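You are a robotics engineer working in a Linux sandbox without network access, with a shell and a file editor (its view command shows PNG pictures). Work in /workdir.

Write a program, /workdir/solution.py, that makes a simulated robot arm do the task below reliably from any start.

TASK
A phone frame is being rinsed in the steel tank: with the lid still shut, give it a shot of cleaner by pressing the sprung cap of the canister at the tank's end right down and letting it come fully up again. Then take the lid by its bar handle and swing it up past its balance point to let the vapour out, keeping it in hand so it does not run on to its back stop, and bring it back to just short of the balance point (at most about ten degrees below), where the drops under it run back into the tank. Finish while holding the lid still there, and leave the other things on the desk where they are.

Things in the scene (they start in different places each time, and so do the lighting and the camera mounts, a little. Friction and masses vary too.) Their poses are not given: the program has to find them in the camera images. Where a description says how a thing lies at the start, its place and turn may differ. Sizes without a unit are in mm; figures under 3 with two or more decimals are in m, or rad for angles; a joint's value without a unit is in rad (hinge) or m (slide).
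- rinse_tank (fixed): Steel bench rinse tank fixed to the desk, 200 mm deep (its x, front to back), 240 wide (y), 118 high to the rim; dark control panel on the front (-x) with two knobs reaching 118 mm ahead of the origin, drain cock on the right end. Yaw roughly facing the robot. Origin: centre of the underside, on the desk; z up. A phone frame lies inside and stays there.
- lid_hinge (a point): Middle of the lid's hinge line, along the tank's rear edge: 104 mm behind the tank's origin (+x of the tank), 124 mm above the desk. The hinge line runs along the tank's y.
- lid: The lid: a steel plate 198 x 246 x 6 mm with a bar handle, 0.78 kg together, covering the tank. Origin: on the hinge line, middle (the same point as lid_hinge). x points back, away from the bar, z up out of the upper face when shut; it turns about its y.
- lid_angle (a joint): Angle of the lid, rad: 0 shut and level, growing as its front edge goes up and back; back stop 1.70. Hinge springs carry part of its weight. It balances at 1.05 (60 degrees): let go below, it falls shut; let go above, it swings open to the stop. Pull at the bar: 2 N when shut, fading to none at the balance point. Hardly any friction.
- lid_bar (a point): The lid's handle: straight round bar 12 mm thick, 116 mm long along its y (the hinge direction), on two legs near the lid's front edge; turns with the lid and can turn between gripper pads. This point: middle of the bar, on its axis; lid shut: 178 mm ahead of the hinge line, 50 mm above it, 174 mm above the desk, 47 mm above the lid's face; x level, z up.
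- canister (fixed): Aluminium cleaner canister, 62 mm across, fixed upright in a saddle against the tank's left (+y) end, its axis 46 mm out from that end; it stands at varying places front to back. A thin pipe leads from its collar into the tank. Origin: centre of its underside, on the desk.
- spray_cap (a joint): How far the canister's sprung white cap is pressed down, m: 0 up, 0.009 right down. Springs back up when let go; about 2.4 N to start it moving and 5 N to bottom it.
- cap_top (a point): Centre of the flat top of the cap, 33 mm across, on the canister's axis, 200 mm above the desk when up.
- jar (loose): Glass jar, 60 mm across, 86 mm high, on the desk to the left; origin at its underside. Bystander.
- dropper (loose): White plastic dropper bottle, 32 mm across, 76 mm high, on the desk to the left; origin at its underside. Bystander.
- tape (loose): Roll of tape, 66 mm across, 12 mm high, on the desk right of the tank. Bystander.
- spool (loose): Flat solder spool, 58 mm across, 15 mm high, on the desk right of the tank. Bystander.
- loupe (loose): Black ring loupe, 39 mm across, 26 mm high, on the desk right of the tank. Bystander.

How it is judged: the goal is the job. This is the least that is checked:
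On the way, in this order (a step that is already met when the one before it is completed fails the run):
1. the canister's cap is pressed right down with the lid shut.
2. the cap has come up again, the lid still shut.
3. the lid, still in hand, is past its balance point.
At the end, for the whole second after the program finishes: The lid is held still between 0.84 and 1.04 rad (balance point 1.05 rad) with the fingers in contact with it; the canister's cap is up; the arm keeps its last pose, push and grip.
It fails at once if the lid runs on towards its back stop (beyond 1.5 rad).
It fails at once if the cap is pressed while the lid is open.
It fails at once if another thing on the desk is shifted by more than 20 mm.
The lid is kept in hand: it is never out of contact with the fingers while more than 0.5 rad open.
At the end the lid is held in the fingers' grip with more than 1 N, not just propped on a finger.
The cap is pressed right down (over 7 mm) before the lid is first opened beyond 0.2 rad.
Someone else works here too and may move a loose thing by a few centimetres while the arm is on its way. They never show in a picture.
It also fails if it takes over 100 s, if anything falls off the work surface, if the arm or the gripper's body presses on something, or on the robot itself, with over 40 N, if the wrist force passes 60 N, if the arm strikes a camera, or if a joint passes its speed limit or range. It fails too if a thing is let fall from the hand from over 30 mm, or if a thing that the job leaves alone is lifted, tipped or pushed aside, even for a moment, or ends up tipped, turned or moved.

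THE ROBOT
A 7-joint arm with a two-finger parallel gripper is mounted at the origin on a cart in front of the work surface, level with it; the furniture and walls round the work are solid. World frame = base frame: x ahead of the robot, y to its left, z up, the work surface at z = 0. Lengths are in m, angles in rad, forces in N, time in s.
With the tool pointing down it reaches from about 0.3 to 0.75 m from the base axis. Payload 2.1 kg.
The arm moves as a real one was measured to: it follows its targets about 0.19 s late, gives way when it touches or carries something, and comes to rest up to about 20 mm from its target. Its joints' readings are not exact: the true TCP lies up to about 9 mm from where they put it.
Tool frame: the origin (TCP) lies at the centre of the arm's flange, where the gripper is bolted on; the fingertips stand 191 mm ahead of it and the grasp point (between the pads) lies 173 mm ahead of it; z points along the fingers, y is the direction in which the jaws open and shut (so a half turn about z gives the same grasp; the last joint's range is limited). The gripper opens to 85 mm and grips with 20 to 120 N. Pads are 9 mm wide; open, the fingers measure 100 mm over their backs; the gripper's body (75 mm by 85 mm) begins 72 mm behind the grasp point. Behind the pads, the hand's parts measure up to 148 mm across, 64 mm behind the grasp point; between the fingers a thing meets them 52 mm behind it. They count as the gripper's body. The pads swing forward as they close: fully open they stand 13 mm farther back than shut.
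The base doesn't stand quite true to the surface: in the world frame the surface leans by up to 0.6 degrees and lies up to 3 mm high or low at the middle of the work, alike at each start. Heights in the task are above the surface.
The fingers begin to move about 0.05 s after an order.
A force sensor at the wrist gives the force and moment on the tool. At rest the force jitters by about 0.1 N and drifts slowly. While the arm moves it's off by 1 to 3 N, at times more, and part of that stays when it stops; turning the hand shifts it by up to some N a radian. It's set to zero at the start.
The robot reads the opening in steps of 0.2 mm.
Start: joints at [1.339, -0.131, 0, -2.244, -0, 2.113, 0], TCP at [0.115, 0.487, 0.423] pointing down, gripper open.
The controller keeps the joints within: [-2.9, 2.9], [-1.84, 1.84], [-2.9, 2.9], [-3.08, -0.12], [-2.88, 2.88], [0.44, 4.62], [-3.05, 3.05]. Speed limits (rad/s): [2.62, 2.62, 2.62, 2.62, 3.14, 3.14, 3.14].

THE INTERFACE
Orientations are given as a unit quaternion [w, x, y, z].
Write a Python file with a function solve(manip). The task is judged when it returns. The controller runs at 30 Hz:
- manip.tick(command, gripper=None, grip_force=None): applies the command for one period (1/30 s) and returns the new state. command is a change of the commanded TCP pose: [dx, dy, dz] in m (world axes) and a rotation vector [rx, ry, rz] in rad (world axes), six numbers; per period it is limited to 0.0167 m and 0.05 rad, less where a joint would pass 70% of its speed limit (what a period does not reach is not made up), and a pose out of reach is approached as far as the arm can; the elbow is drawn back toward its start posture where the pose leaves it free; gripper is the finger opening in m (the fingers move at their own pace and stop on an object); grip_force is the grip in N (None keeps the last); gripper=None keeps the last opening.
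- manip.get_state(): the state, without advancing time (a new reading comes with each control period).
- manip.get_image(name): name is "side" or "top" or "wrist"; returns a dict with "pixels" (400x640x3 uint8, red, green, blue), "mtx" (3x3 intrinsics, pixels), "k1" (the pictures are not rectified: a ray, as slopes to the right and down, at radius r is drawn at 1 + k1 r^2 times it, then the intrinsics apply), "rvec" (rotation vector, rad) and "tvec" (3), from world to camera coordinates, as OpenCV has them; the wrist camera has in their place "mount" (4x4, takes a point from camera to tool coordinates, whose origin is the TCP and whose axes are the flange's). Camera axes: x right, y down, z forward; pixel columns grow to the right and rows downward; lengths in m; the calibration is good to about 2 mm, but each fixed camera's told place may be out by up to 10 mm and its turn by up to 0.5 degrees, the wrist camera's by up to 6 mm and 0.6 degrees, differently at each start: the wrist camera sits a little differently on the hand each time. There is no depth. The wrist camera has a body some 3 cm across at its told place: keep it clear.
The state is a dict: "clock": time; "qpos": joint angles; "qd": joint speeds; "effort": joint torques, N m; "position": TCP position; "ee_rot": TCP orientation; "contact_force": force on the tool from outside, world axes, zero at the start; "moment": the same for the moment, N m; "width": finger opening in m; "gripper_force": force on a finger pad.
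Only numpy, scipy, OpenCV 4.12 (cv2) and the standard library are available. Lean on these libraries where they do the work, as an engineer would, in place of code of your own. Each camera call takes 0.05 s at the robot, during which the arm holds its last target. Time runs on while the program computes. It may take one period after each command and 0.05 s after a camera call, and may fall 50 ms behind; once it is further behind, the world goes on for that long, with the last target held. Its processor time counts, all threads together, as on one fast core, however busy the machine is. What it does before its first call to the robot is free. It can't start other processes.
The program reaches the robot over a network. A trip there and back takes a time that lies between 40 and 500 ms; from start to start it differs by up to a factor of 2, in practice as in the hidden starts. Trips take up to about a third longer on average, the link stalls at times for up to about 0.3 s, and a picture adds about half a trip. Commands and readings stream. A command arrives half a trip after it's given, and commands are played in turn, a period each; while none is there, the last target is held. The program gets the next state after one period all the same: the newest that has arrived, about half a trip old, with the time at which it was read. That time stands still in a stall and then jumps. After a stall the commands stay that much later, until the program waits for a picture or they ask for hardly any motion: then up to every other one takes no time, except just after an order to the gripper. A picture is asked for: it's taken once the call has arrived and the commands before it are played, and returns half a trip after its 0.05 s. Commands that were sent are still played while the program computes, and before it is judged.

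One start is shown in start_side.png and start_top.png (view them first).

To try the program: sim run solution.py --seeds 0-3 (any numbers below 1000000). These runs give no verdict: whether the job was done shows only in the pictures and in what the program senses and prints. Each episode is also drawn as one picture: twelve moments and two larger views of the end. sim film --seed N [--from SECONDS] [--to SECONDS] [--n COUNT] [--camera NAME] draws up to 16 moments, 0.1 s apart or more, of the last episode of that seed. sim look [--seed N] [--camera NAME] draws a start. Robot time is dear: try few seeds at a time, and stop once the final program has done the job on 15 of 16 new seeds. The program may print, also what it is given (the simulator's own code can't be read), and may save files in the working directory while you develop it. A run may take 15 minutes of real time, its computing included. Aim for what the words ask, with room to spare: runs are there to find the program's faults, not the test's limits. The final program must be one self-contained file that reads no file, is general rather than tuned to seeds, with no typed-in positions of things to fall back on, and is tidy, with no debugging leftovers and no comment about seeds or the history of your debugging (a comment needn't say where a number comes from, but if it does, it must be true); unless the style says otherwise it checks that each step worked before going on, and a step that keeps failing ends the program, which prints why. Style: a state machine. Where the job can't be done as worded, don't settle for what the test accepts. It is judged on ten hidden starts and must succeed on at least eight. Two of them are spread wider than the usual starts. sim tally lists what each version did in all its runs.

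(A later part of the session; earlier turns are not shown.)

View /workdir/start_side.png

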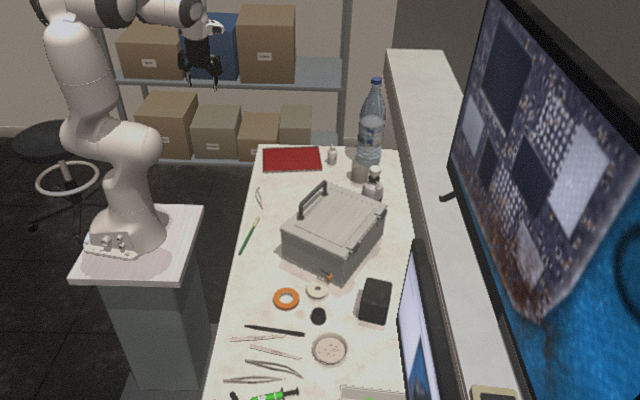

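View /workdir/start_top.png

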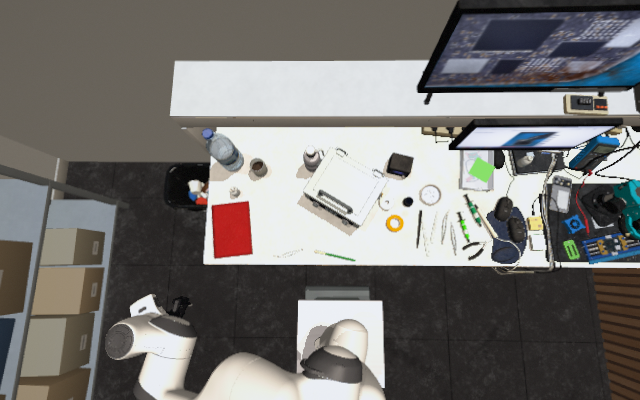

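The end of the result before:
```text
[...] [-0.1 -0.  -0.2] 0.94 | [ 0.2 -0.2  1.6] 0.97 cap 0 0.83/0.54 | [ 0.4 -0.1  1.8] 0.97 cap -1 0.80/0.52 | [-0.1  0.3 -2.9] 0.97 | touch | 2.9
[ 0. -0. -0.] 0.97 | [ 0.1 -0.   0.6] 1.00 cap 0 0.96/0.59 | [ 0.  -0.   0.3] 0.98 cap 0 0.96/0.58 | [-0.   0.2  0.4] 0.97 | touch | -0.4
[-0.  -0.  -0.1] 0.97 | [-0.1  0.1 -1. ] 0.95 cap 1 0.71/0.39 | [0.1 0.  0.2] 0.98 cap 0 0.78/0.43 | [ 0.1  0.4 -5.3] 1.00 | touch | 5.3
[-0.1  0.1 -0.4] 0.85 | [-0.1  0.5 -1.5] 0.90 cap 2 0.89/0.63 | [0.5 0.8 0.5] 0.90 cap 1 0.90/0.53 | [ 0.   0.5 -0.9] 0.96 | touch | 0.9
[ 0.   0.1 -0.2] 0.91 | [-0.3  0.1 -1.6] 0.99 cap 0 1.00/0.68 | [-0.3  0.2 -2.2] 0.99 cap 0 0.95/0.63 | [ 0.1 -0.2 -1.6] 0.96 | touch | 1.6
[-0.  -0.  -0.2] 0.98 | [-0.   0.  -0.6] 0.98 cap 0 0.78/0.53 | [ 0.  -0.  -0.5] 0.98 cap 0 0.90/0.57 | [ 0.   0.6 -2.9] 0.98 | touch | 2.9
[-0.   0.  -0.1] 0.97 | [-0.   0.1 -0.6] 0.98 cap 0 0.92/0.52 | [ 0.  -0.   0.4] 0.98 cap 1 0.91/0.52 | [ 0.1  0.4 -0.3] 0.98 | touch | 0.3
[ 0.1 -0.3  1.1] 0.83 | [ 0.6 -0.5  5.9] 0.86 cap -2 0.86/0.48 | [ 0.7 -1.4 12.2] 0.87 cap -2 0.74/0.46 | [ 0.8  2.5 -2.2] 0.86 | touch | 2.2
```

```bash
cd /workdir; sed -n '1,50p;/^class Arm/,$p' solution.py; awk 'length>118' solution.py
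```

```text
"""Give the rinse tank a shot of cleaner, air it, and hold its lid just short of balance.

The fixed cameras find the tank roughly. The wrist camera then fits the outline of lid, bar and
cap from close by, referred to the fingertips in its own pictures. The cap is pressed by feel,
which also gives the true height. The lid is swung with the bar turning between the pads. Far
out, the hand leans towards the robot to stay clear of the shelf over the back of the desk.
"""
from enum import Enum, auto

import cv2
import numpy as np
from scipy.ndimage import map_coordinates, median_filter
from scipy.optimize import least_squares
from scipy.spatial.transform import Rotation

X, Y, Z = np.eye(3)

# Shapes in the tank frame: origin under the tank's centre, x towards the hinge, z up.
HINGE = np.array([0.104, 0.0, 0.124])
BAR = HINGE + [-0.178, 0.0, 0.050]
BAR_RADIUS, BAR_HALF_LENGTH = 0.006, 0.058
LID_HALF_DEPTH, LID_HALF_WIDTH, LID_TOP = 0.099, 0.123, 0.127
HINGE_PLATES = (0.052, 0.104)  # they cover the lid's back edge between these distances from its middle
CAP_Y, CAP_RADIUS, CAP_STROKE = 0.166, 0.0165, 0.009
CAP_TOP, CAP_RIM, CAP_SKIRT = 0.200, 0.197, 0.186
LID_BALANCE = 1.05

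# The robot.
RATE = 30
FINGERTIP, GRASP_POINT = 0.191, 0.173
PAD_HALF_WIDTH, PAD_THICKNESS = 0.0045, 0.007
REACH = (0.3, 0.75)

# The job.
TRAVEL_HEIGHT = 0.39
TOUCH_FORCE, PRESS_FORCE = 1.3, 9.0
OBSTACLE_FORCE, SWING_FORCE_LIMIT = 8.0, 30.0
GRIP_OPENING, GRIP_FORCE = 0.06, 30.0
AIRING_ANGLE, DRAINING_ANGLE = LID_BALANCE + 0.13, LID_BALANCE - 0.09
MAX_LEAN_ON_BAR = 0.6  # any more would bring a knuckle close to the open lid's front edge
TRIES, TIME_LIMIT = 3, 95.0


class StepFailed(Exception):
    """A step did not work; `resume` is the state to try again from, if that is safe."""

    def __init__(self, reason, resume=None):
        super().__init__(reason)
        self.resume = resume

class Arm:
    """Steers the shut fingers' tip. `aim` is where it is told to be; the arm lags and gives way."""

    def __init__(self, manip):
        self.manip = manip
        self.state = manip.get_state()
        self.hand = Rotation.from_quat(self.state["ee_rot"], scalar_first=True)
        self.aim = self.tip
        self.force_zero = np.zeros(3)

    def point(self, distance):
        """The measured position of the point `distance` ahead of the flange."""
        return apply(tool_frame(self.state), distance * Z)

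    @property
    def tip(self):
        return self.point(FINGERTIP)

    @property
    def lowest_corner(self):
        """From the tip's middle to the part of it that touches a level surface first."""
        side = np.clip(self.hand.inv().apply(-Z) / 0.15, -1, 1)
        return self.hand.apply(side * [PAD_HALF_WIDTH, PAD_THICKNESS, 0])

    @property
    def force(self):
        return self.state["contact_force"] - self.force_zero

    def step(self, aim=None, hand=None, **gripper):
        aim = self.aim if aim is None else aim
        hand = self.hand if hand is None else hand
        move = aim - self.aim - (hand.apply(Z) - self.hand.apply(Z)) * FINGERTIP
        self.state = self.manip.tick(np.r_[move, (hand * self.hand.inv()).as_rotvec()], **gripper)
        self.aim, self.hand = aim, hand
        if self.state["clock"] > TIME_LIMIT:
            raise StepFailed("out of time")

    def wait(self, duration):
        for _ in range(int(duration * RATE)):
            self.step()

    def come_to_rest(self):
        """Waits until the commands under way have been played and the readings stand still."""
        self.wait(0.6)
        for _ in range(8):
            before, clock = self.tip, self.state["clock"]
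            self.wait(0.25)
            if np.linalg.norm(self.tip - before) < 0.003 * (self.state["clock"] - clock):
                return

    def zero_force(self):
        readings = []
        for _ in range(8):
            self.step()
            readings.append(self.state["contact_force"])
        self.force_zero = np.mean(readings, axis=0)

    def glide(self, goal, hand=None, speed=0.18):
        start, start_hand = self.aim, self.hand
        turn = np.zeros(3) if hand is None else (hand * start_hand.inv()).as_rotvec()
        for done in ease(0.4 + max(np.linalg.norm(goal - start) / speed, np.linalg.norm(turn) / 0.7)):
            self.step(start + done * (goal - start), Rotation.from_rotvec(done * turn) * start_hand)

    def creep(self, line, climb):
        """One period up or down at `climb` m/s, drawing the measured tip on to the upright through `line`."""
        drift = np.clip(0.8 * (line - self.tip)[:2], -0.008, 0.008)
        self.step(self.aim + np.append(drift, climb) / RATE)

    def lower_to(self, goal, tolerance):
        """Brings the measured tip down to `goal`; false if it meets something or cannot get there."""
        for _ in range(7 * RATE):
            error = goal - self.tip
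            if np.linalg.norm(self.force) > OBSTACLE_FORCE:
                return False
            if np.linalg.norm(error) < tolerance:
                return True
            self.creep(goal, np.clip(0.7 * error[2], -0.03, 0.03))
        return False

    def look(self):
        self.come_to_rest()
        image = self.manip.get_image("wrist")
        self.step()
        return View(image, self.state)


# ---------------------------------------------------------------- the job

class State(Enum):
    FIND_TANK = auto()
    SURVEY = auto()
    FIND_CAP = auto()
    PRESS_CAP = auto()
    RELEASE_CAP = auto()
    FIND_BAR = auto()
    GRASP_BAR = auto()
    AIR_TANK = auto()
    DRAIN_LID = auto()
    DONE = auto()


class Job:
    """One method per state: each checks its own result and returns the next state."""

    def __init__(self, manip):
        self.manip, self.arm = manip, Arm(manip)
        self.parking = np.append(self.arm.tip[:2], TRAVEL_HEIGHT)
        self.tank = None              # tank frame in the world, as last measured
        self.cap_x = 0.0              # the canister's place along the tank's end
        self.desk_height = None       # as felt through the cap
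        self.shut_finger_views = []
        self.camera_shift = np.zeros(3)
        self.lid_aim = 0.0            # the lid angle that the arm is told to hold

    def run(self):
        state, failures = State.FIND_TANK, dict.fromkeys(State, 0)
        while state is not State.DONE:
            try:
                state = getattr(self, state.name.lower())()
            except StepFailed as failure:
                failures[state] += 1
                print(f"{state.name} failed: {failure}")
                if failure.resume is None or failures[state] >= TRIES:
                    print("Stopping: the job is not done.")
                    return
                state = failure.resume
        print(f"Done: holding the lid at {self.lid_angle():.2f} rad.")

    def look_from(self, tip):
        """A wrist picture with the fingertips at a place in the tank frame."""
        arm, goal = self.arm, apply(self.tank, tip)
        if arm.aim[2] < goal[2] - 0.02:
            arm.glide(np.append(arm.aim[:2], goal[2]))
        arm.glide(goal, Rotation.from_rotvec(-lean_at(goal) * Y) * hand_across_bar(self.tank))
        view = arm.look()
        if arm.state["width"] < 0.002:
            self.shut_finger_views.append(view)
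            shift, score = camera_shift(self.shut_finger_views)
            if score > 0.5:
                self.camera_shift = shift
        view.shift_camera(self.camera_shift)
        return view

    def measure_lid(self, view, guess, resume, with_height=False):
        tank, score = fit_lid(view, guess, with_height)
        if score < 0.45:
            raise StepFailed(f"the lid's outline does not match the picture (support {score:.2f})", resume)
        self.tank = tank

    def find_tank(self):
        """Searches the fixed cameras' pictures, with the arm out of their way."""
        self.arm.step(gripper=0.0, grip_force=GRIP_FORCE)
        self.arm.glide(self.parking)
        views = [View(self.manip.get_image(name)) for name in ("top", "side")]
        work_area = level_frame(np.mean(REACH), 0, 0, 0)
        self.tank, score = search_tank(views, work_area, 0.3, np.radians(np.arange(-60, 61, 3)), 0.003, 0.012)
        if score < 0.4:
            raise StepFailed(f"no tank in the fixed cameras' pictures (score {score:.2f})", State.FIND_TANK)
        return State.SURVEY

    def survey(self):
        """Looks down on the whole lid, again if it was not in the middle of the picture."""
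        for _ in range(TRIES):
            expected = self.tank[:2, 3]
            view = self.look_from([-0.02, 0.065, TRAVEL_HEIGHT])
            guess, _ = search_tank([view], self.tank, 0.05, np.radians(np.arange(-10, 10.1, 1)), 0.002)
            self.measure_lid(view, guess, State.FIND_TANK, with_height=True)
            if np.linalg.norm(self.tank[:2, 3] - expected) < 0.022:
                return State.FIND_CAP
        raise StepFailed("the pictures disagree on where the tank is", State.FIND_TANK)

    def find_cap(self):
        """Looks at the cap aslant, so that its collar shows, until two pictures agree on its place."""
        sightings = []
        for height in (0.10, 0.08, 0.07):
            view = self.look_from([self.cap_x, CAP_Y + 0.005, CAP_TOP + height])
            self.measure_lid(view, self.tank, State.SURVEY)
            place, score = locate_cap(view, self.tank)
            if score < 0.4:
                raise StepFailed(f"no cap in the picture (support {score:.2f})", State.SURVEY)
            self.cap_x = place
            if any(abs(place - earlier) < 0.005 for earlier in sightings):
                return State.PRESS_CAP
            sightings.append(place)
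        raise StepFailed("the pictures disagree on where the cap is", State.SURVEY)

    def press_cap(self):
        arm = self.arm
        cap = apply(self.tank, [self.cap_x, CAP_Y, CAP_TOP]) - arm.lowest_corner
        arm.zero_force()
        if not arm.lower_to(cap + 0.02 * Z, 0.003):
            raise StepFailed("could not line up over the cap", State.FIND_CAP)
        arm.zero_force()
        while arm.force[2] < PRESS_FORCE:
            if arm.tip[2] < cap[2] - 0.03 or arm.aim[2] < cap[2] - 0.07:
                raise StepFailed("the fingers missed the cap", State.FIND_CAP)
            arm.creep(cap if arm.force[2] < TOUCH_FORCE else arm.tip, -0.01)
        arm.come_to_rest()
        if arm.force[2] < 0.8 * PRESS_FORCE:
            raise StepFailed("the cap is not down on its stop", State.FIND_CAP)
        self.desk_height = (arm.tip + arm.lowest_corner)[2] + CAP_STROKE - CAP_TOP
        return State.RELEASE_CAP

    def release_cap(self):
        """Backs off slowly; the cap shows that it rises by pushing on the fingers all through its stroke."""
        arm, bottom, trace = self.arm, self.arm.tip[2], []
        while arm.tip[2] < bottom + CAP_STROKE + 0.008:
            arm.creep(arm.tip, 0.012)
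            trace.append((arm.tip[2] - bottom, arm.force[2]))
        rise, push = np.transpose(trace)
        touching = median_filter(push, 5) - np.median(push[-8:]) > TOUCH_FORCE
        stroke = rise[touching].max(initial=0.0)
        if stroke < 0.7 * CAP_STROKE:
            raise StepFailed(f"the cap followed the fingers up by only {1000 * stroke:.1f} mm", State.FIND_CAP)
        print(f"Cap pressed to its stop; it rose again by {1000 * stroke:.1f} mm.")
        return State.FIND_BAR

    def find_bar(self):
        """Measures the lid from over the bar; the height is taken from the touch on the cap."""
        view = self.look_from(BAR + 0.11 * Z)
        self.measure_lid(view, self.tank, State.FIND_BAR)
        self.tank[2, 3] = self.desk_height
        return State.GRASP_BAR

    def grasp_bar(self):
        arm = self.arm
        arm.step(gripper=GRIP_OPENING)
        arm.zero_force()
        goal = apply(self.tank, BAR) - (FINGERTIP - GRASP_POINT + 0.002) * Z
        arm.glide(arm.aim - 0.07 * Z)
        if not arm.lower_to(goal, 0.0025):
            raise StepFailed("could not bring the fingers round the bar", State.FIND_BAR)
        arm.step(gripper=0.0, grip_force=GRIP_FORCE)
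        arm.wait(0.8)
        arm.come_to_rest()
        if not self.holds_bar():
            width = arm.state["width"]
            arm.step(gripper=GRIP_OPENING)
            arm.wait(1.0)
            raise StepFailed(f"the fingers shut to {1000 * width:.1f} mm, not on the bar", State.FIND_BAR)
        # The pads now centre the bar, which fixes the tank front to back better than the pictures do.
        held = apply(np.linalg.inv(self.tank), arm.point(GRASP_POINT))
        self.tank = self.tank @ level_frame(held[0] - BAR[0], 0, 0, 0)
        return State.AIR_TANK

    def holds_bar(self):
        state = self.arm.state
        return abs(state["width"] - 2 * BAR_RADIUS) < 0.005 and state["gripper_force"] > 5.0

    def lid_angle(self):
        """The lid's angle, from where the pads are about the hinge."""
        held = apply(np.linalg.inv(self.tank), self.arm.point(GRASP_POINT))
        now, shut = held - HINGE, BAR - HINGE
        return np.arctan2(now[2], -now[0]) - np.arctan2(shut[2], -shut[0])

    def swing(self, angle, speed):
        """Moves the aim along the bar's arc, leaning the hand about the bar and watching grip and force."""
        arm, start = self.arm, self.lid_aim
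        full_lean = min(lean_at(apply(self.tank, bar_at(AIRING_ANGLE))), MAX_LEAN_ON_BAR)
        for done in ease(0.4 + abs(angle - start) / speed):
            before, self.lid_aim = self.lid_aim, start + done * (angle - start)
            lean_before, lean = np.interp([before, self.lid_aim], (0.1, 0.85), (0.0, full_lean))
            hand = Rotation.from_rotvec((lean_before - lean) * self.tank[:3, 1]) * arm.hand
            travel = self.tank[:3, :3] @ (bar_at(self.lid_aim) - bar_at(before))
            pivot = (FINGERTIP - GRASP_POINT) * (hand.apply(Z) - arm.hand.apply(Z))
            arm.step(arm.aim + travel + pivot, hand)
            if arm.state["width"] < BAR_RADIUS:
                raise StepFailed("the bar slipped out of the fingers")
            if np.linalg.norm(arm.force) > SWING_FORCE_LIMIT:
                raise StepFailed("the lid resists the swing")
        arm.come_to_rest()

    def bring_lid_to(self, angle, tolerance, speed):
        """Swings the lid, making up for what the arm gives way."""
        for _ in range(5):
            self.swing(self.lid_aim + angle - self.lid_angle(), speed)
            if abs(self.lid_angle() - angle) < tolerance:
                return

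    def holds_lid_at(self, angle, tolerance):
        return self.holds_bar() and abs(self.lid_angle() - angle) < tolerance

    def air_tank(self):
        self.bring_lid_to(AIRING_ANGLE, 0.04, 0.2)
        if not self.holds_lid_at(AIRING_ANGLE, 0.07):
            raise StepFailed(f"the lid is not held past its balance point ({self.lid_angle():.2f} rad)")
        print(f"Airing with the lid at {self.lid_angle():.2f} rad.")
        self.arm.wait(1.5)
        return State.DRAIN_LID

    def drain_lid(self):
        self.bring_lid_to(DRAINING_ANGLE, 0.02, 0.15)
        self.arm.wait(1.0)
        if not self.holds_lid_at(DRAINING_ANGLE, 0.035):
            raise StepFailed(f"the lid is not held just short of balance ({self.lid_angle():.2f} rad)",
                             State.DRAIN_LID)
        return State.DONE


def solve(manip):
    Job(manip).run()
```

```bash
cd /workdir; md5sum solution.py; cat solution.py wrap.py > dev.py; sim run dev.py --seeds 200-207 | grep -v -e search_tank -e camera_shift -e ' t [0-9]' -e fit_lid -e locate_cap -e printed -e drawn; python3 t7.py 8
```

View /workdir/m0.png

```text
c21a4fa84c99877497d1599f33baaa00  solution.py
seed 200: ran (54.63 s, 0.65 s of it while the program computed)
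  peaks (forces smoothed over 0.04 s; joint_speed as a share of its limit): {'wrist_N': 15.14, 'joint_speed': 0.18}
    Cap pressed to its stop; it rose again by 10.0 mm.
    Airing with the lid at 1.18 rad.
    Done: holding the lid at 0.97 rad.
seed 201: ran (55.23 s, 0.61 s of it while the program computed)
  peaks (forces smoothed over 0.04 s; joint_speed as a share of its limit): {'wrist_N': 13.81, 'joint_speed': 0.21}
    Cap pressed to its stop; it rose again by 9.4 mm.
    Airing with the lid at 1.20 rad.
    Done: holding the lid at 0.95 rad.
seed 202: ran (54.92 s, 0.48 s of it while the program computed)
  peaks (forces smoothed over 0.04 s; joint_speed as a share of its limit): {'wrist_N': 13.71, 'joint_speed': 0.18}
    Cap pressed to its stop; it rose again by 9.2 mm.
    Airing with the lid at 1.19 rad.
    Done: holding the lid at 0.96 rad.
seed 203: ran (57.33 s, 0.89 s of it while the program computed)
  peaks (forces smoothed over 0.04 s; joint_speed as a share of its limit): {'wrist_N': 15.93, 'joint_speed': 0.3}
    Cap pressed to its stop; it rose again by 9.9 mm.
    Airing with the lid at 1.18 rad.
    Done: holding the lid at 0.97 rad.
seed 204: ran (53.51 s, 0.66 s of it while the program computed)
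  peaks (forces smoothed over 0.04 s; joint_speed as a share of its limit): {'wrist_N': 14.46, 'joint_speed': 0.21}
    Cap pressed to its stop; it rose again by 9.2 mm.
    Airing with the lid at 1.18 rad.
    Done: holding the lid at 0.97 rad.
seed 205: ran (56.3 s, 0.68 s of it while the program computed)
  peaks (forces smoothed over 0.04 s; joint_speed as a share of its limit): {'wrist_N': 14.5, 'joint_speed': 0.18}
    Cap pressed to its stop; it rose again by 9.6 mm.
    Airing with the lid at 1.18 rad.
    Done: holding the lid at 0.97 rad.
seed 206: ran (54.63 s, 0.88 s of it while the program computed)
  peaks (forces smoothed over 0.04 s; joint_speed as a share of its limit): {'wrist_N': 13.72, 'joint_speed': 0.24}
    Cap pressed to its stop; it rose again by 9.4 mm.
    Airing with the lid at 1.17 rad.
    Done: holding the lid at 0.97 rad.
seed 207: ran (58.22 s, 0.61 s of it while the program computed)
  peaks (forces smoothed over 0.04 s; joint_speed as a share of its limit): {'wrist_N': 14.54, 'joint_speed': 0.23}
    Cap pressed to its stop; it rose again by 9.4 mm.
    Airing with the lid at 1.21 rad.
    Done: holding the lid at 0.95 rad.
8 run
5522 [0.602 0.123] -0.08 end: arm 0.968 side 1.465 (0.79) wrist 0.972 (0.95) barz 171 | down 9.8 up 9.7 Fmax 12.8 | z touch-vision 1.7 dx grasp -1.2
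7119 [0.525 0.069] -0.08 end: arm 0.963 side 0.955 (0.82) wrist 0.976 (0.99) barz 177 | down 9.5 up 9.3 Fmax 13.1 | z touch-vision 3.6 dx grasp -0.2
8807 [ 0.587 -0.002] -0.37 end: arm 0.967 side 0.935 (0.80) wrist 0.947 (0.89) barz 166 | down 10.0 up 10.0 Fmax 14.6 | z touch-vision 5.3 dx grasp -1.1
0226 [0.528 0.111] -0.07 end: arm 0.955 side 0.925 (0.84) wrist 0.972 (0.98) barz 175 | down 9.5 up 9.4 Fmax 13.4 | z touch-vision 7.0 dx grasp -0.2
2923 [0.578 0.044] 0.17 end: arm 0.974 side 0.990 (0.74) wrist 0.937 (0.97) barz 171 | down 9.6 up 9.3 Fmax 13.8 | z touch-vision 1.7 dx grasp -0.8
4892 [0.589 0.119] -0.08 end: arm 0.967 side 0.975 (0.76) wrist 0.974 (0.97) barz 164 | down 9.5 up 9.6 Fmax 14.1 | z touch-vision 1.0 dx grasp 0.6
8350 [0.58  0.098] 0.31 end: arm 0.973 side 1.005 (0.85) wrist 0.949 (0.91) barz 170 | down 9.6 up 9.4 Fmax 12.9 | z touch-vision 1.6 dx grasp 0.7
0412 [0.499 0.086] -0.21 end: arm 0.955 side 0.890 (0.83) wrist 0.962 (0.98) barz 170 | down 9.5 up 9.4 Fmax 14.2 | z touch-vision 3.8 dx grasp -2.0
```

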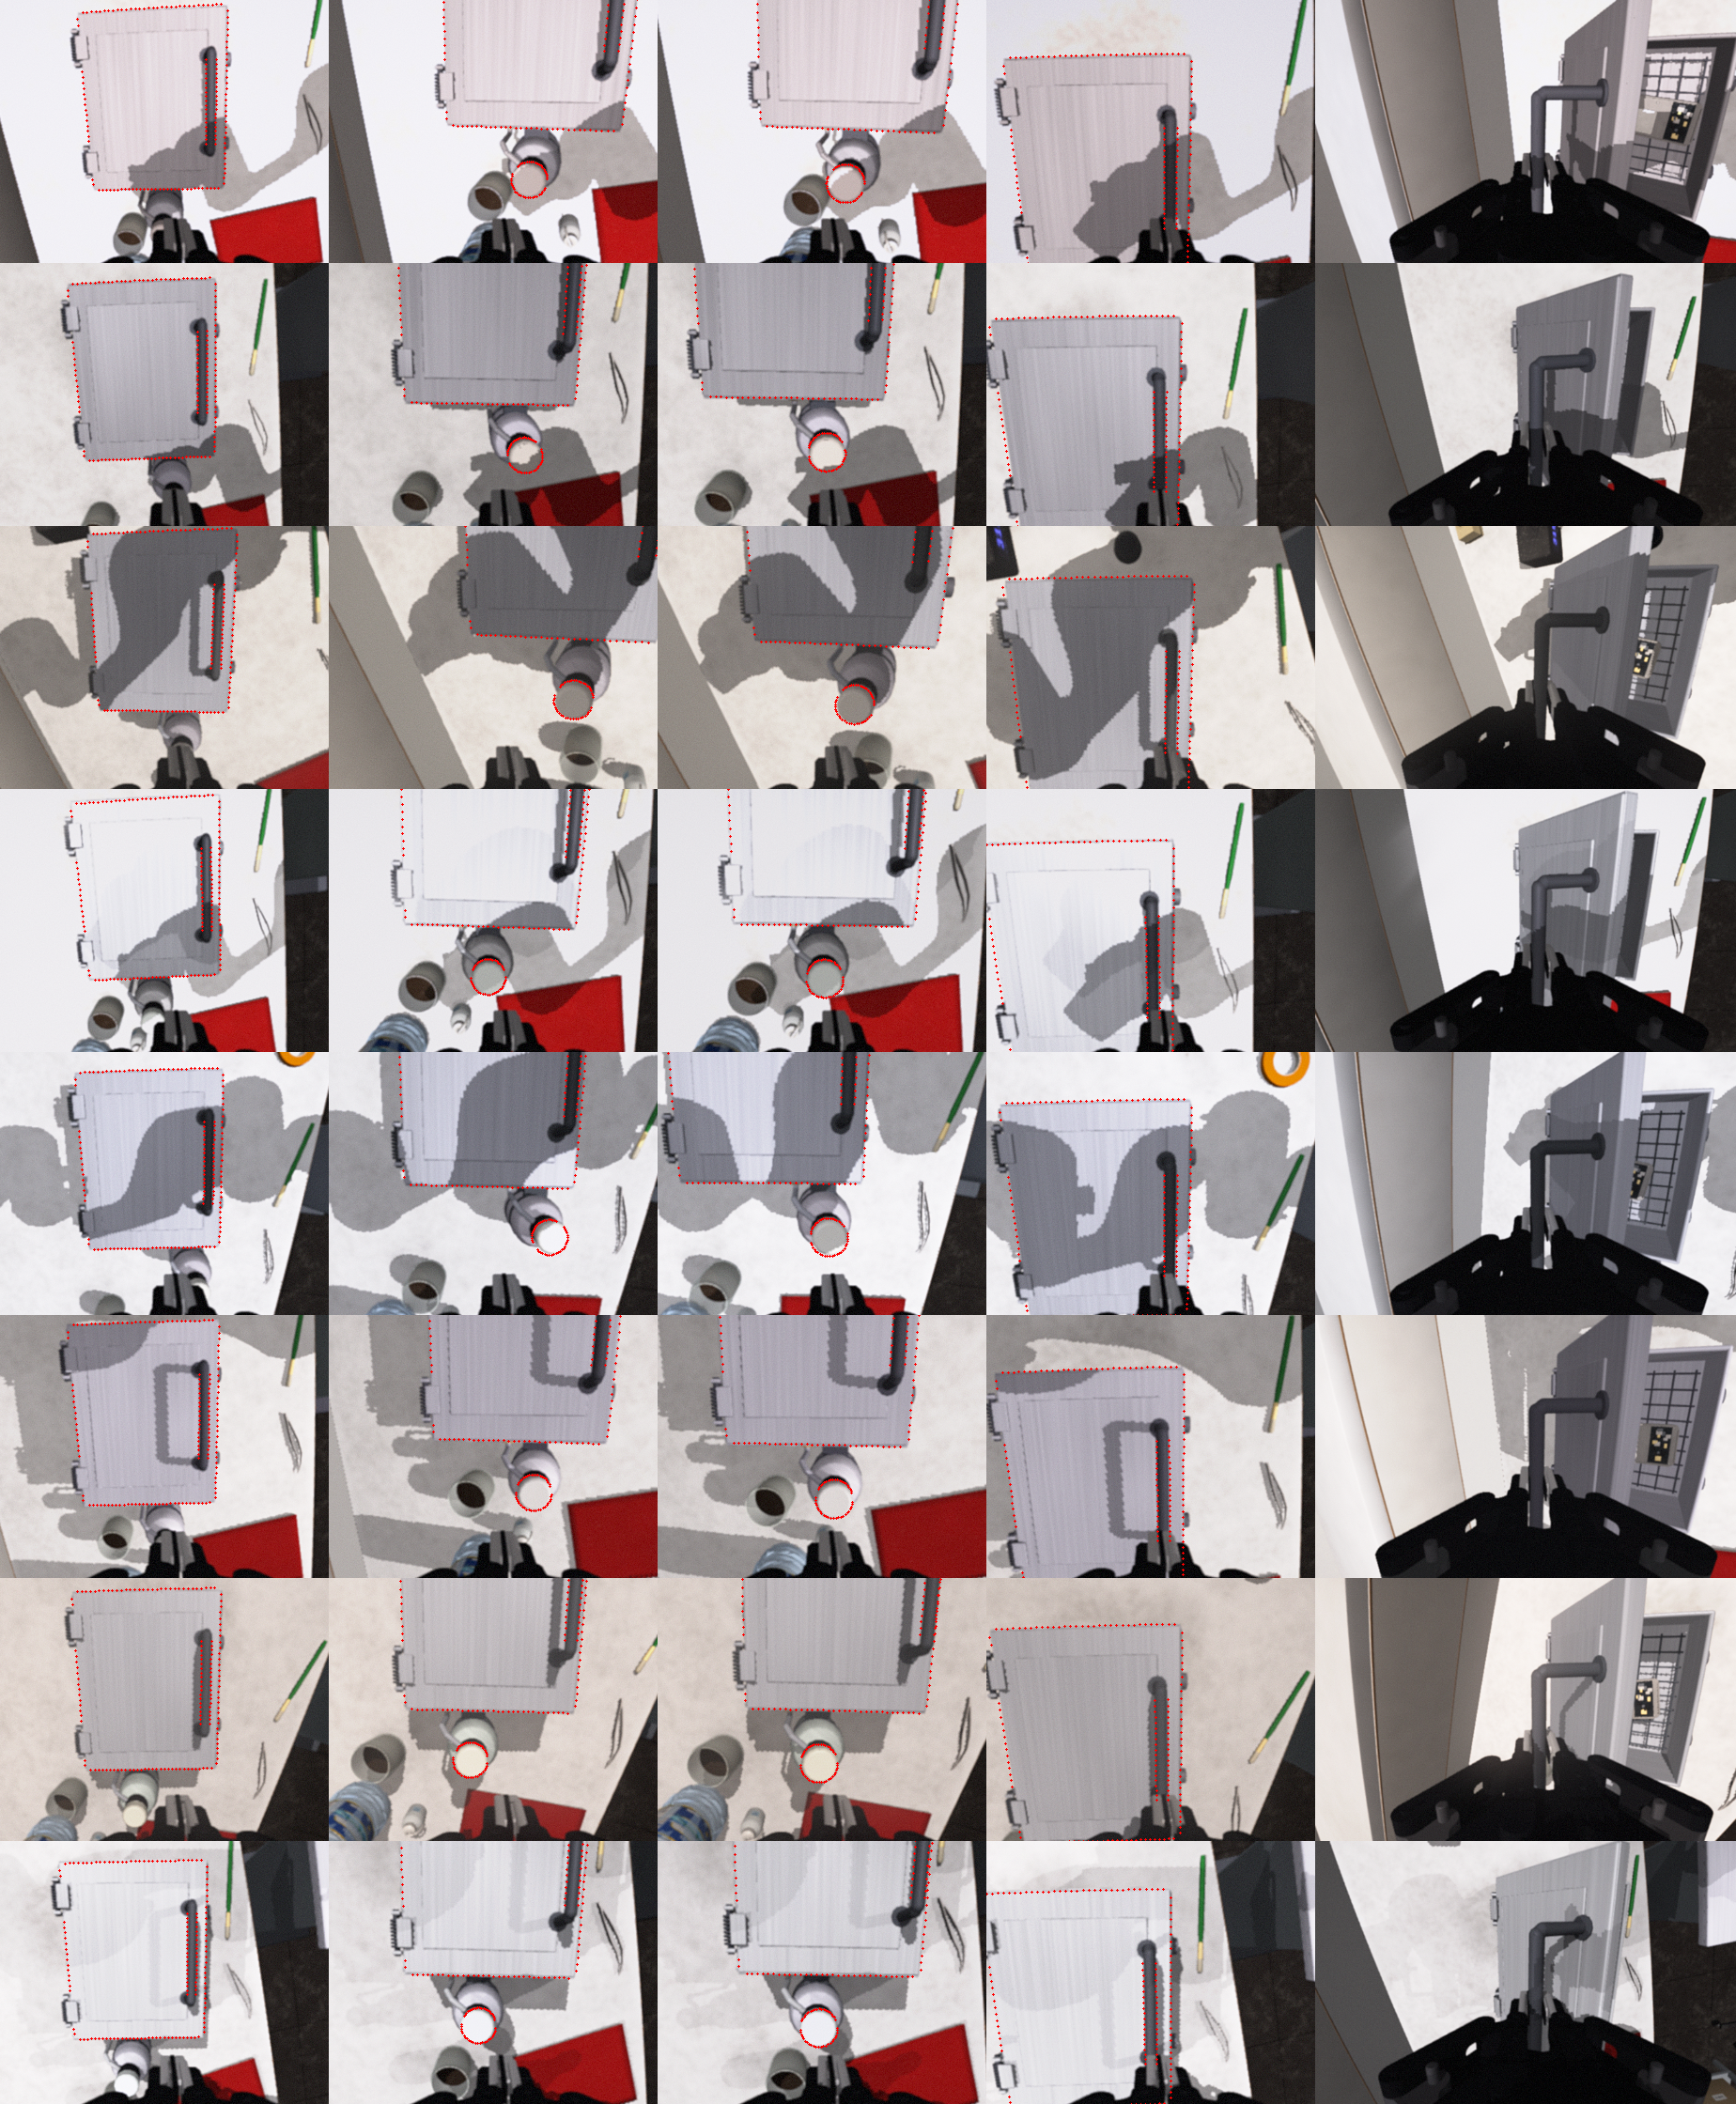

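```bash
cd /workdir; sim run solution.py --seeds 208-211,12,19,20,45 | grep -v printed; md5sum solution.py; sim tally; python3 - <<'E'
import cv2,glob,numpy as np,os
o=[]
for s in (200,208,209,210,211,12,19,20,45):
    f=max(glob.glob(f'pics/film_*_{s}.png'),key=os.path.getmtime); im=cv2.imread(f)
    a=np.hstack([cv2.resize(im[450:675,960:1160],(267,300)),cv2.resize(im[675:,:600],(400,300))]); cv2.putText(a,str(s),(5,290),0,.8,(0,255,255),2); o.append(a)
cv2.imwrite('m.png',np.vstack([np.hstack(o[i:i+3]) for i in(0,3,6)]))
E
```

View /workdir/m.png

```text
seed 208: ran (53.36 s, 0.86 s of it while the program computed)
  peaks (forces smoothed over 0.04 s; joint_speed as a share of its limit): {'wrist_N': 16.04, 'joint_speed': 0.21}
    Cap pressed to its stop; it rose again by 10.2 mm.
    Airing with the lid at 1.17 rad.
    Done: holding the lid at 0.97 rad.
seed 209: ran (52.31 s, 0.7 s of it while the program computed)
  peaks (forces smoothed over 0.04 s; joint_speed as a share of its limit): {'wrist_N': 12.75, 'joint_speed': 0.22}
    Cap pressed to its stop; it rose again by 9.3 mm.
    Airing with the lid at 1.18 rad.
    Done: holding the lid at 0.97 rad.
seed 210: ran (52.35 s, 0.72 s of it while the program computed)
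  peaks (forces smoothed over 0.04 s; joint_speed as a share of its limit): {'wrist_N': 13.04, 'joint_speed': 0.18}
    Cap pressed to its stop; it rose again by 9.4 mm.
    Airing with the lid at 1.19 rad.
    Done: holding the lid at 0.96 rad.
seed 211: ran (53.53 s, 0.82 s of it while the program computed)
  peaks (forces smoothed over 0.04 s; joint_speed as a share of its limit): {'wrist_N': 13.14, 'joint_speed': 0.18}
    Cap pressed to its stop; it rose again by 9.3 mm.
    Airing with the lid at 1.18 rad.
    Done: holding the lid at 0.97 rad.
seed 12: ran (55.74 s, 0.54 s of it while the program computed)
  peaks (forces smoothed over 0.04 s; joint_speed as a share of its limit): {'wrist_N': 14.43, 'joint_speed': 0.2}
    Cap pressed to its stop; it rose again by 9.5 mm.
    Airing with the lid at 1.20 rad.
    Done: holding the lid at 0.96 rad.
seed 19: ran (52.93 s, 0.59 s of it while the program computed)
  peaks (forces smoothed over 0.04 s; joint_speed as a share of its limit): {'wrist_N': 14.08, 'joint_speed': 0.22}
    Cap pressed to its stop; it rose again by 9.7 mm.
    Airing with the lid at 1.16 rad.
    Done: holding the lid at 0.97 rad.
seed 20: ran (53.91 s, 0.62 s of it while the program computed)
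  peaks (forces smoothed over 0.04 s; joint_speed as a share of its limit): {'wrist_N': 14.41, 'joint_speed': 0.28}
    Cap pressed to its stop; it rose again by 9.4 mm.
    Airing with the lid at 1.20 rad.
    Done: holding the lid at 0.95 rad.
seed 45: ran (58.04 s, 0.64 s of it while the program computed)
  peaks (forces smoothed over 0.04 s; joint_speed as a share of its limit): {'wrist_N': 14.42, 'joint_speed': 0.25}
    Cap pressed to its stop; it rose again by 9.3 mm.
    Airing with the lid at 1.18 rad.
    Done: holding the lid at 0.97 rad.
seed 12 drawn, picture: /workdir/pics/film_73_12.png
seed 19 drawn, picture: /workdir/pics/film_73_19.png
seed 20 drawn, picture: /workdir/pics/film_73_20.png
seed 45 drawn, picture: /workdir/pics/film_73_45.png
seed 208 drawn, picture: /workdir/pics/film_73_208.png
seed 209 drawn, picture: /workdir/pics/film_73_209.png
seed 210 drawn, picture: /workdir/pics/film_73_210.png
seed 211 drawn, picture: /workdir/pics/film_73_211.png
8 run
c21a4fa84c99877497d1599f33baaa00  solution.py
version 1, probe0.py: 1 runs, on seeds 0; peak wrist force 0 N, highest fall 0 mm, largest shift of a thing to be left alone 0 mm
version 2, probe1.py: 2 runs, on seeds 0-1; peak wrist force 1 N, highest fall 0 mm, largest shift of a thing to be left alone 0 mm
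version 3, probe2.py: 3 runs, on seeds 2-4; peak wrist force 1 N, highest fall 0 mm, largest shift of a thing to be left alone 0 mm
version 4, dev.py: 4 runs, on seeds 0-3; peak wrist force 16 N, highest fall 0 mm, largest shift of a thing to be left alone 0 mm
version 5, dev.py: 4 runs, on seeds 100-103; peak wrist force 25 N, highest fall 0 mm, largest shift of a thing to be left alone 0 mm
version 6, scan.py: 40 runs, on seeds 6-45; peak wrist force 0 N, highest fall 0 mm, largest shift of a thing to be left alone 0 mm
version 7, dev.py: 3 runs, on seeds 24,37,100; peak wrist force 16 N, highest fall 0 mm, largest shift of a thing to be left alone 0 mm
version 8, dev.py: 8 runs, on seeds 200-207; peak wrist force 16 N, highest fall 0 mm, largest shift of a thing to be left alone 0 mm
version 9, solution.py as it stands: 8 runs, on seeds 12,19-20,45,208-211; peak wrist force 16 N, highest fall 0 mm, largest shift of a thing to be left alone 0 mm
```

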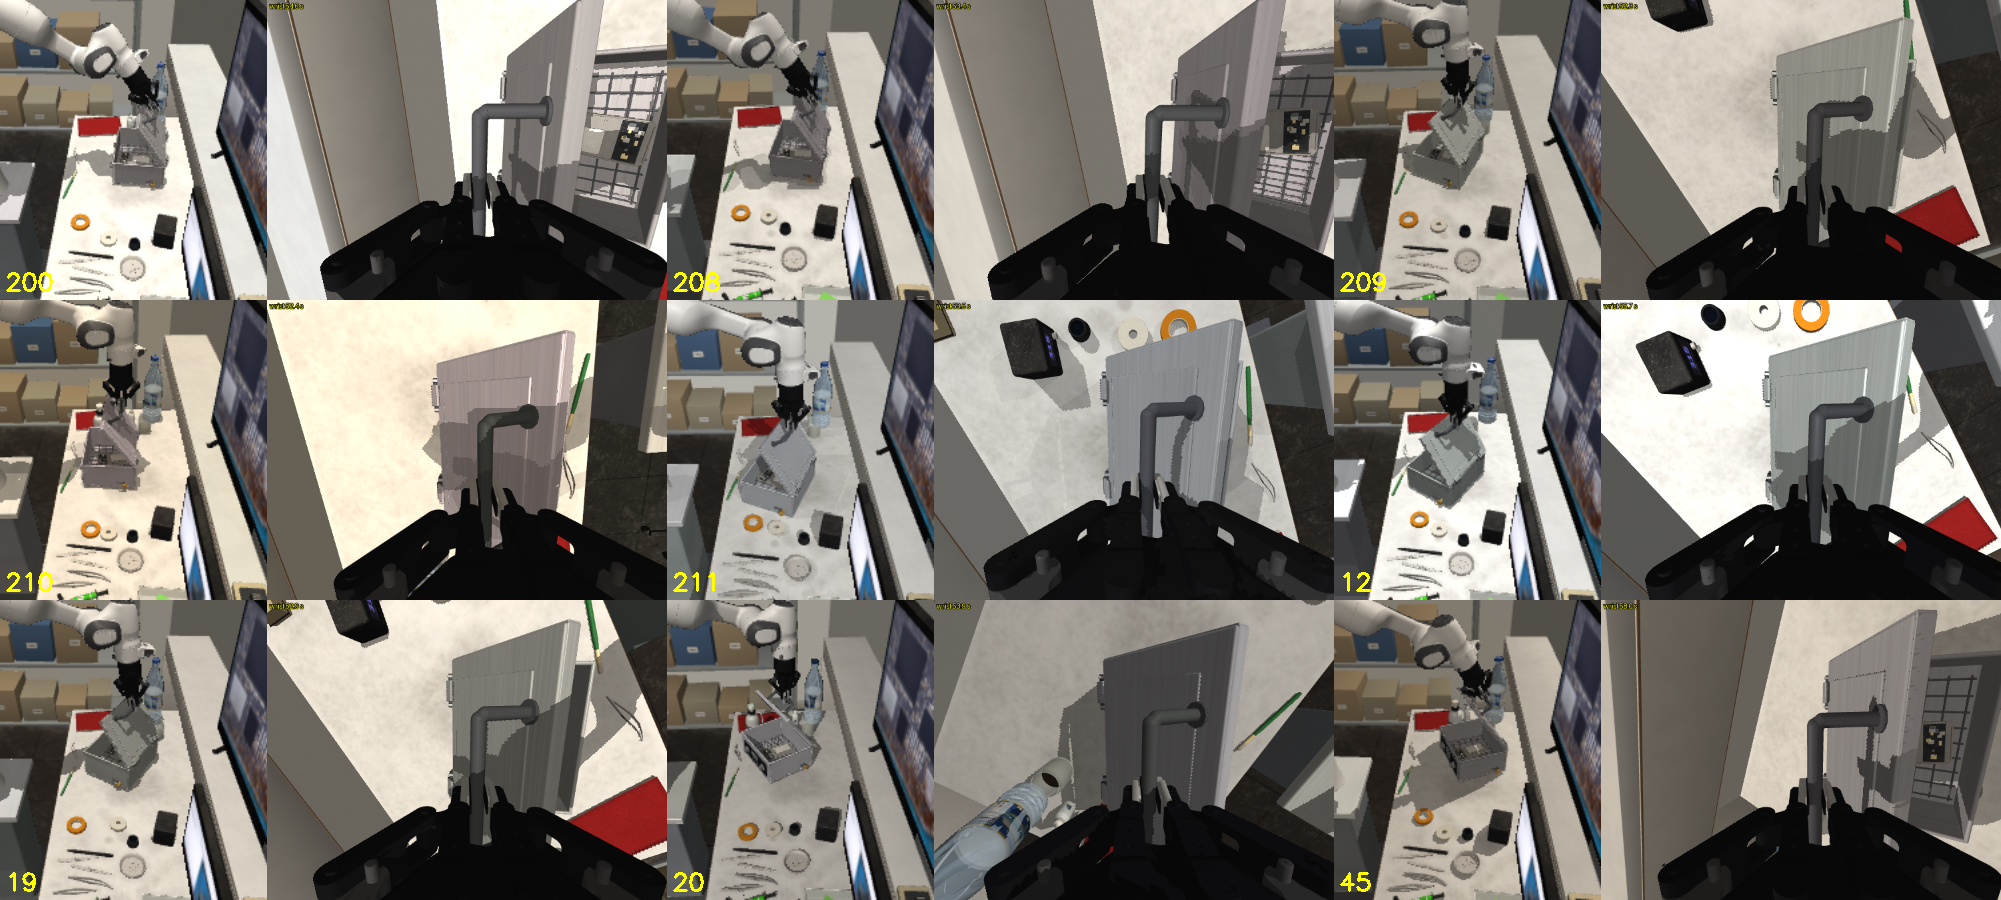

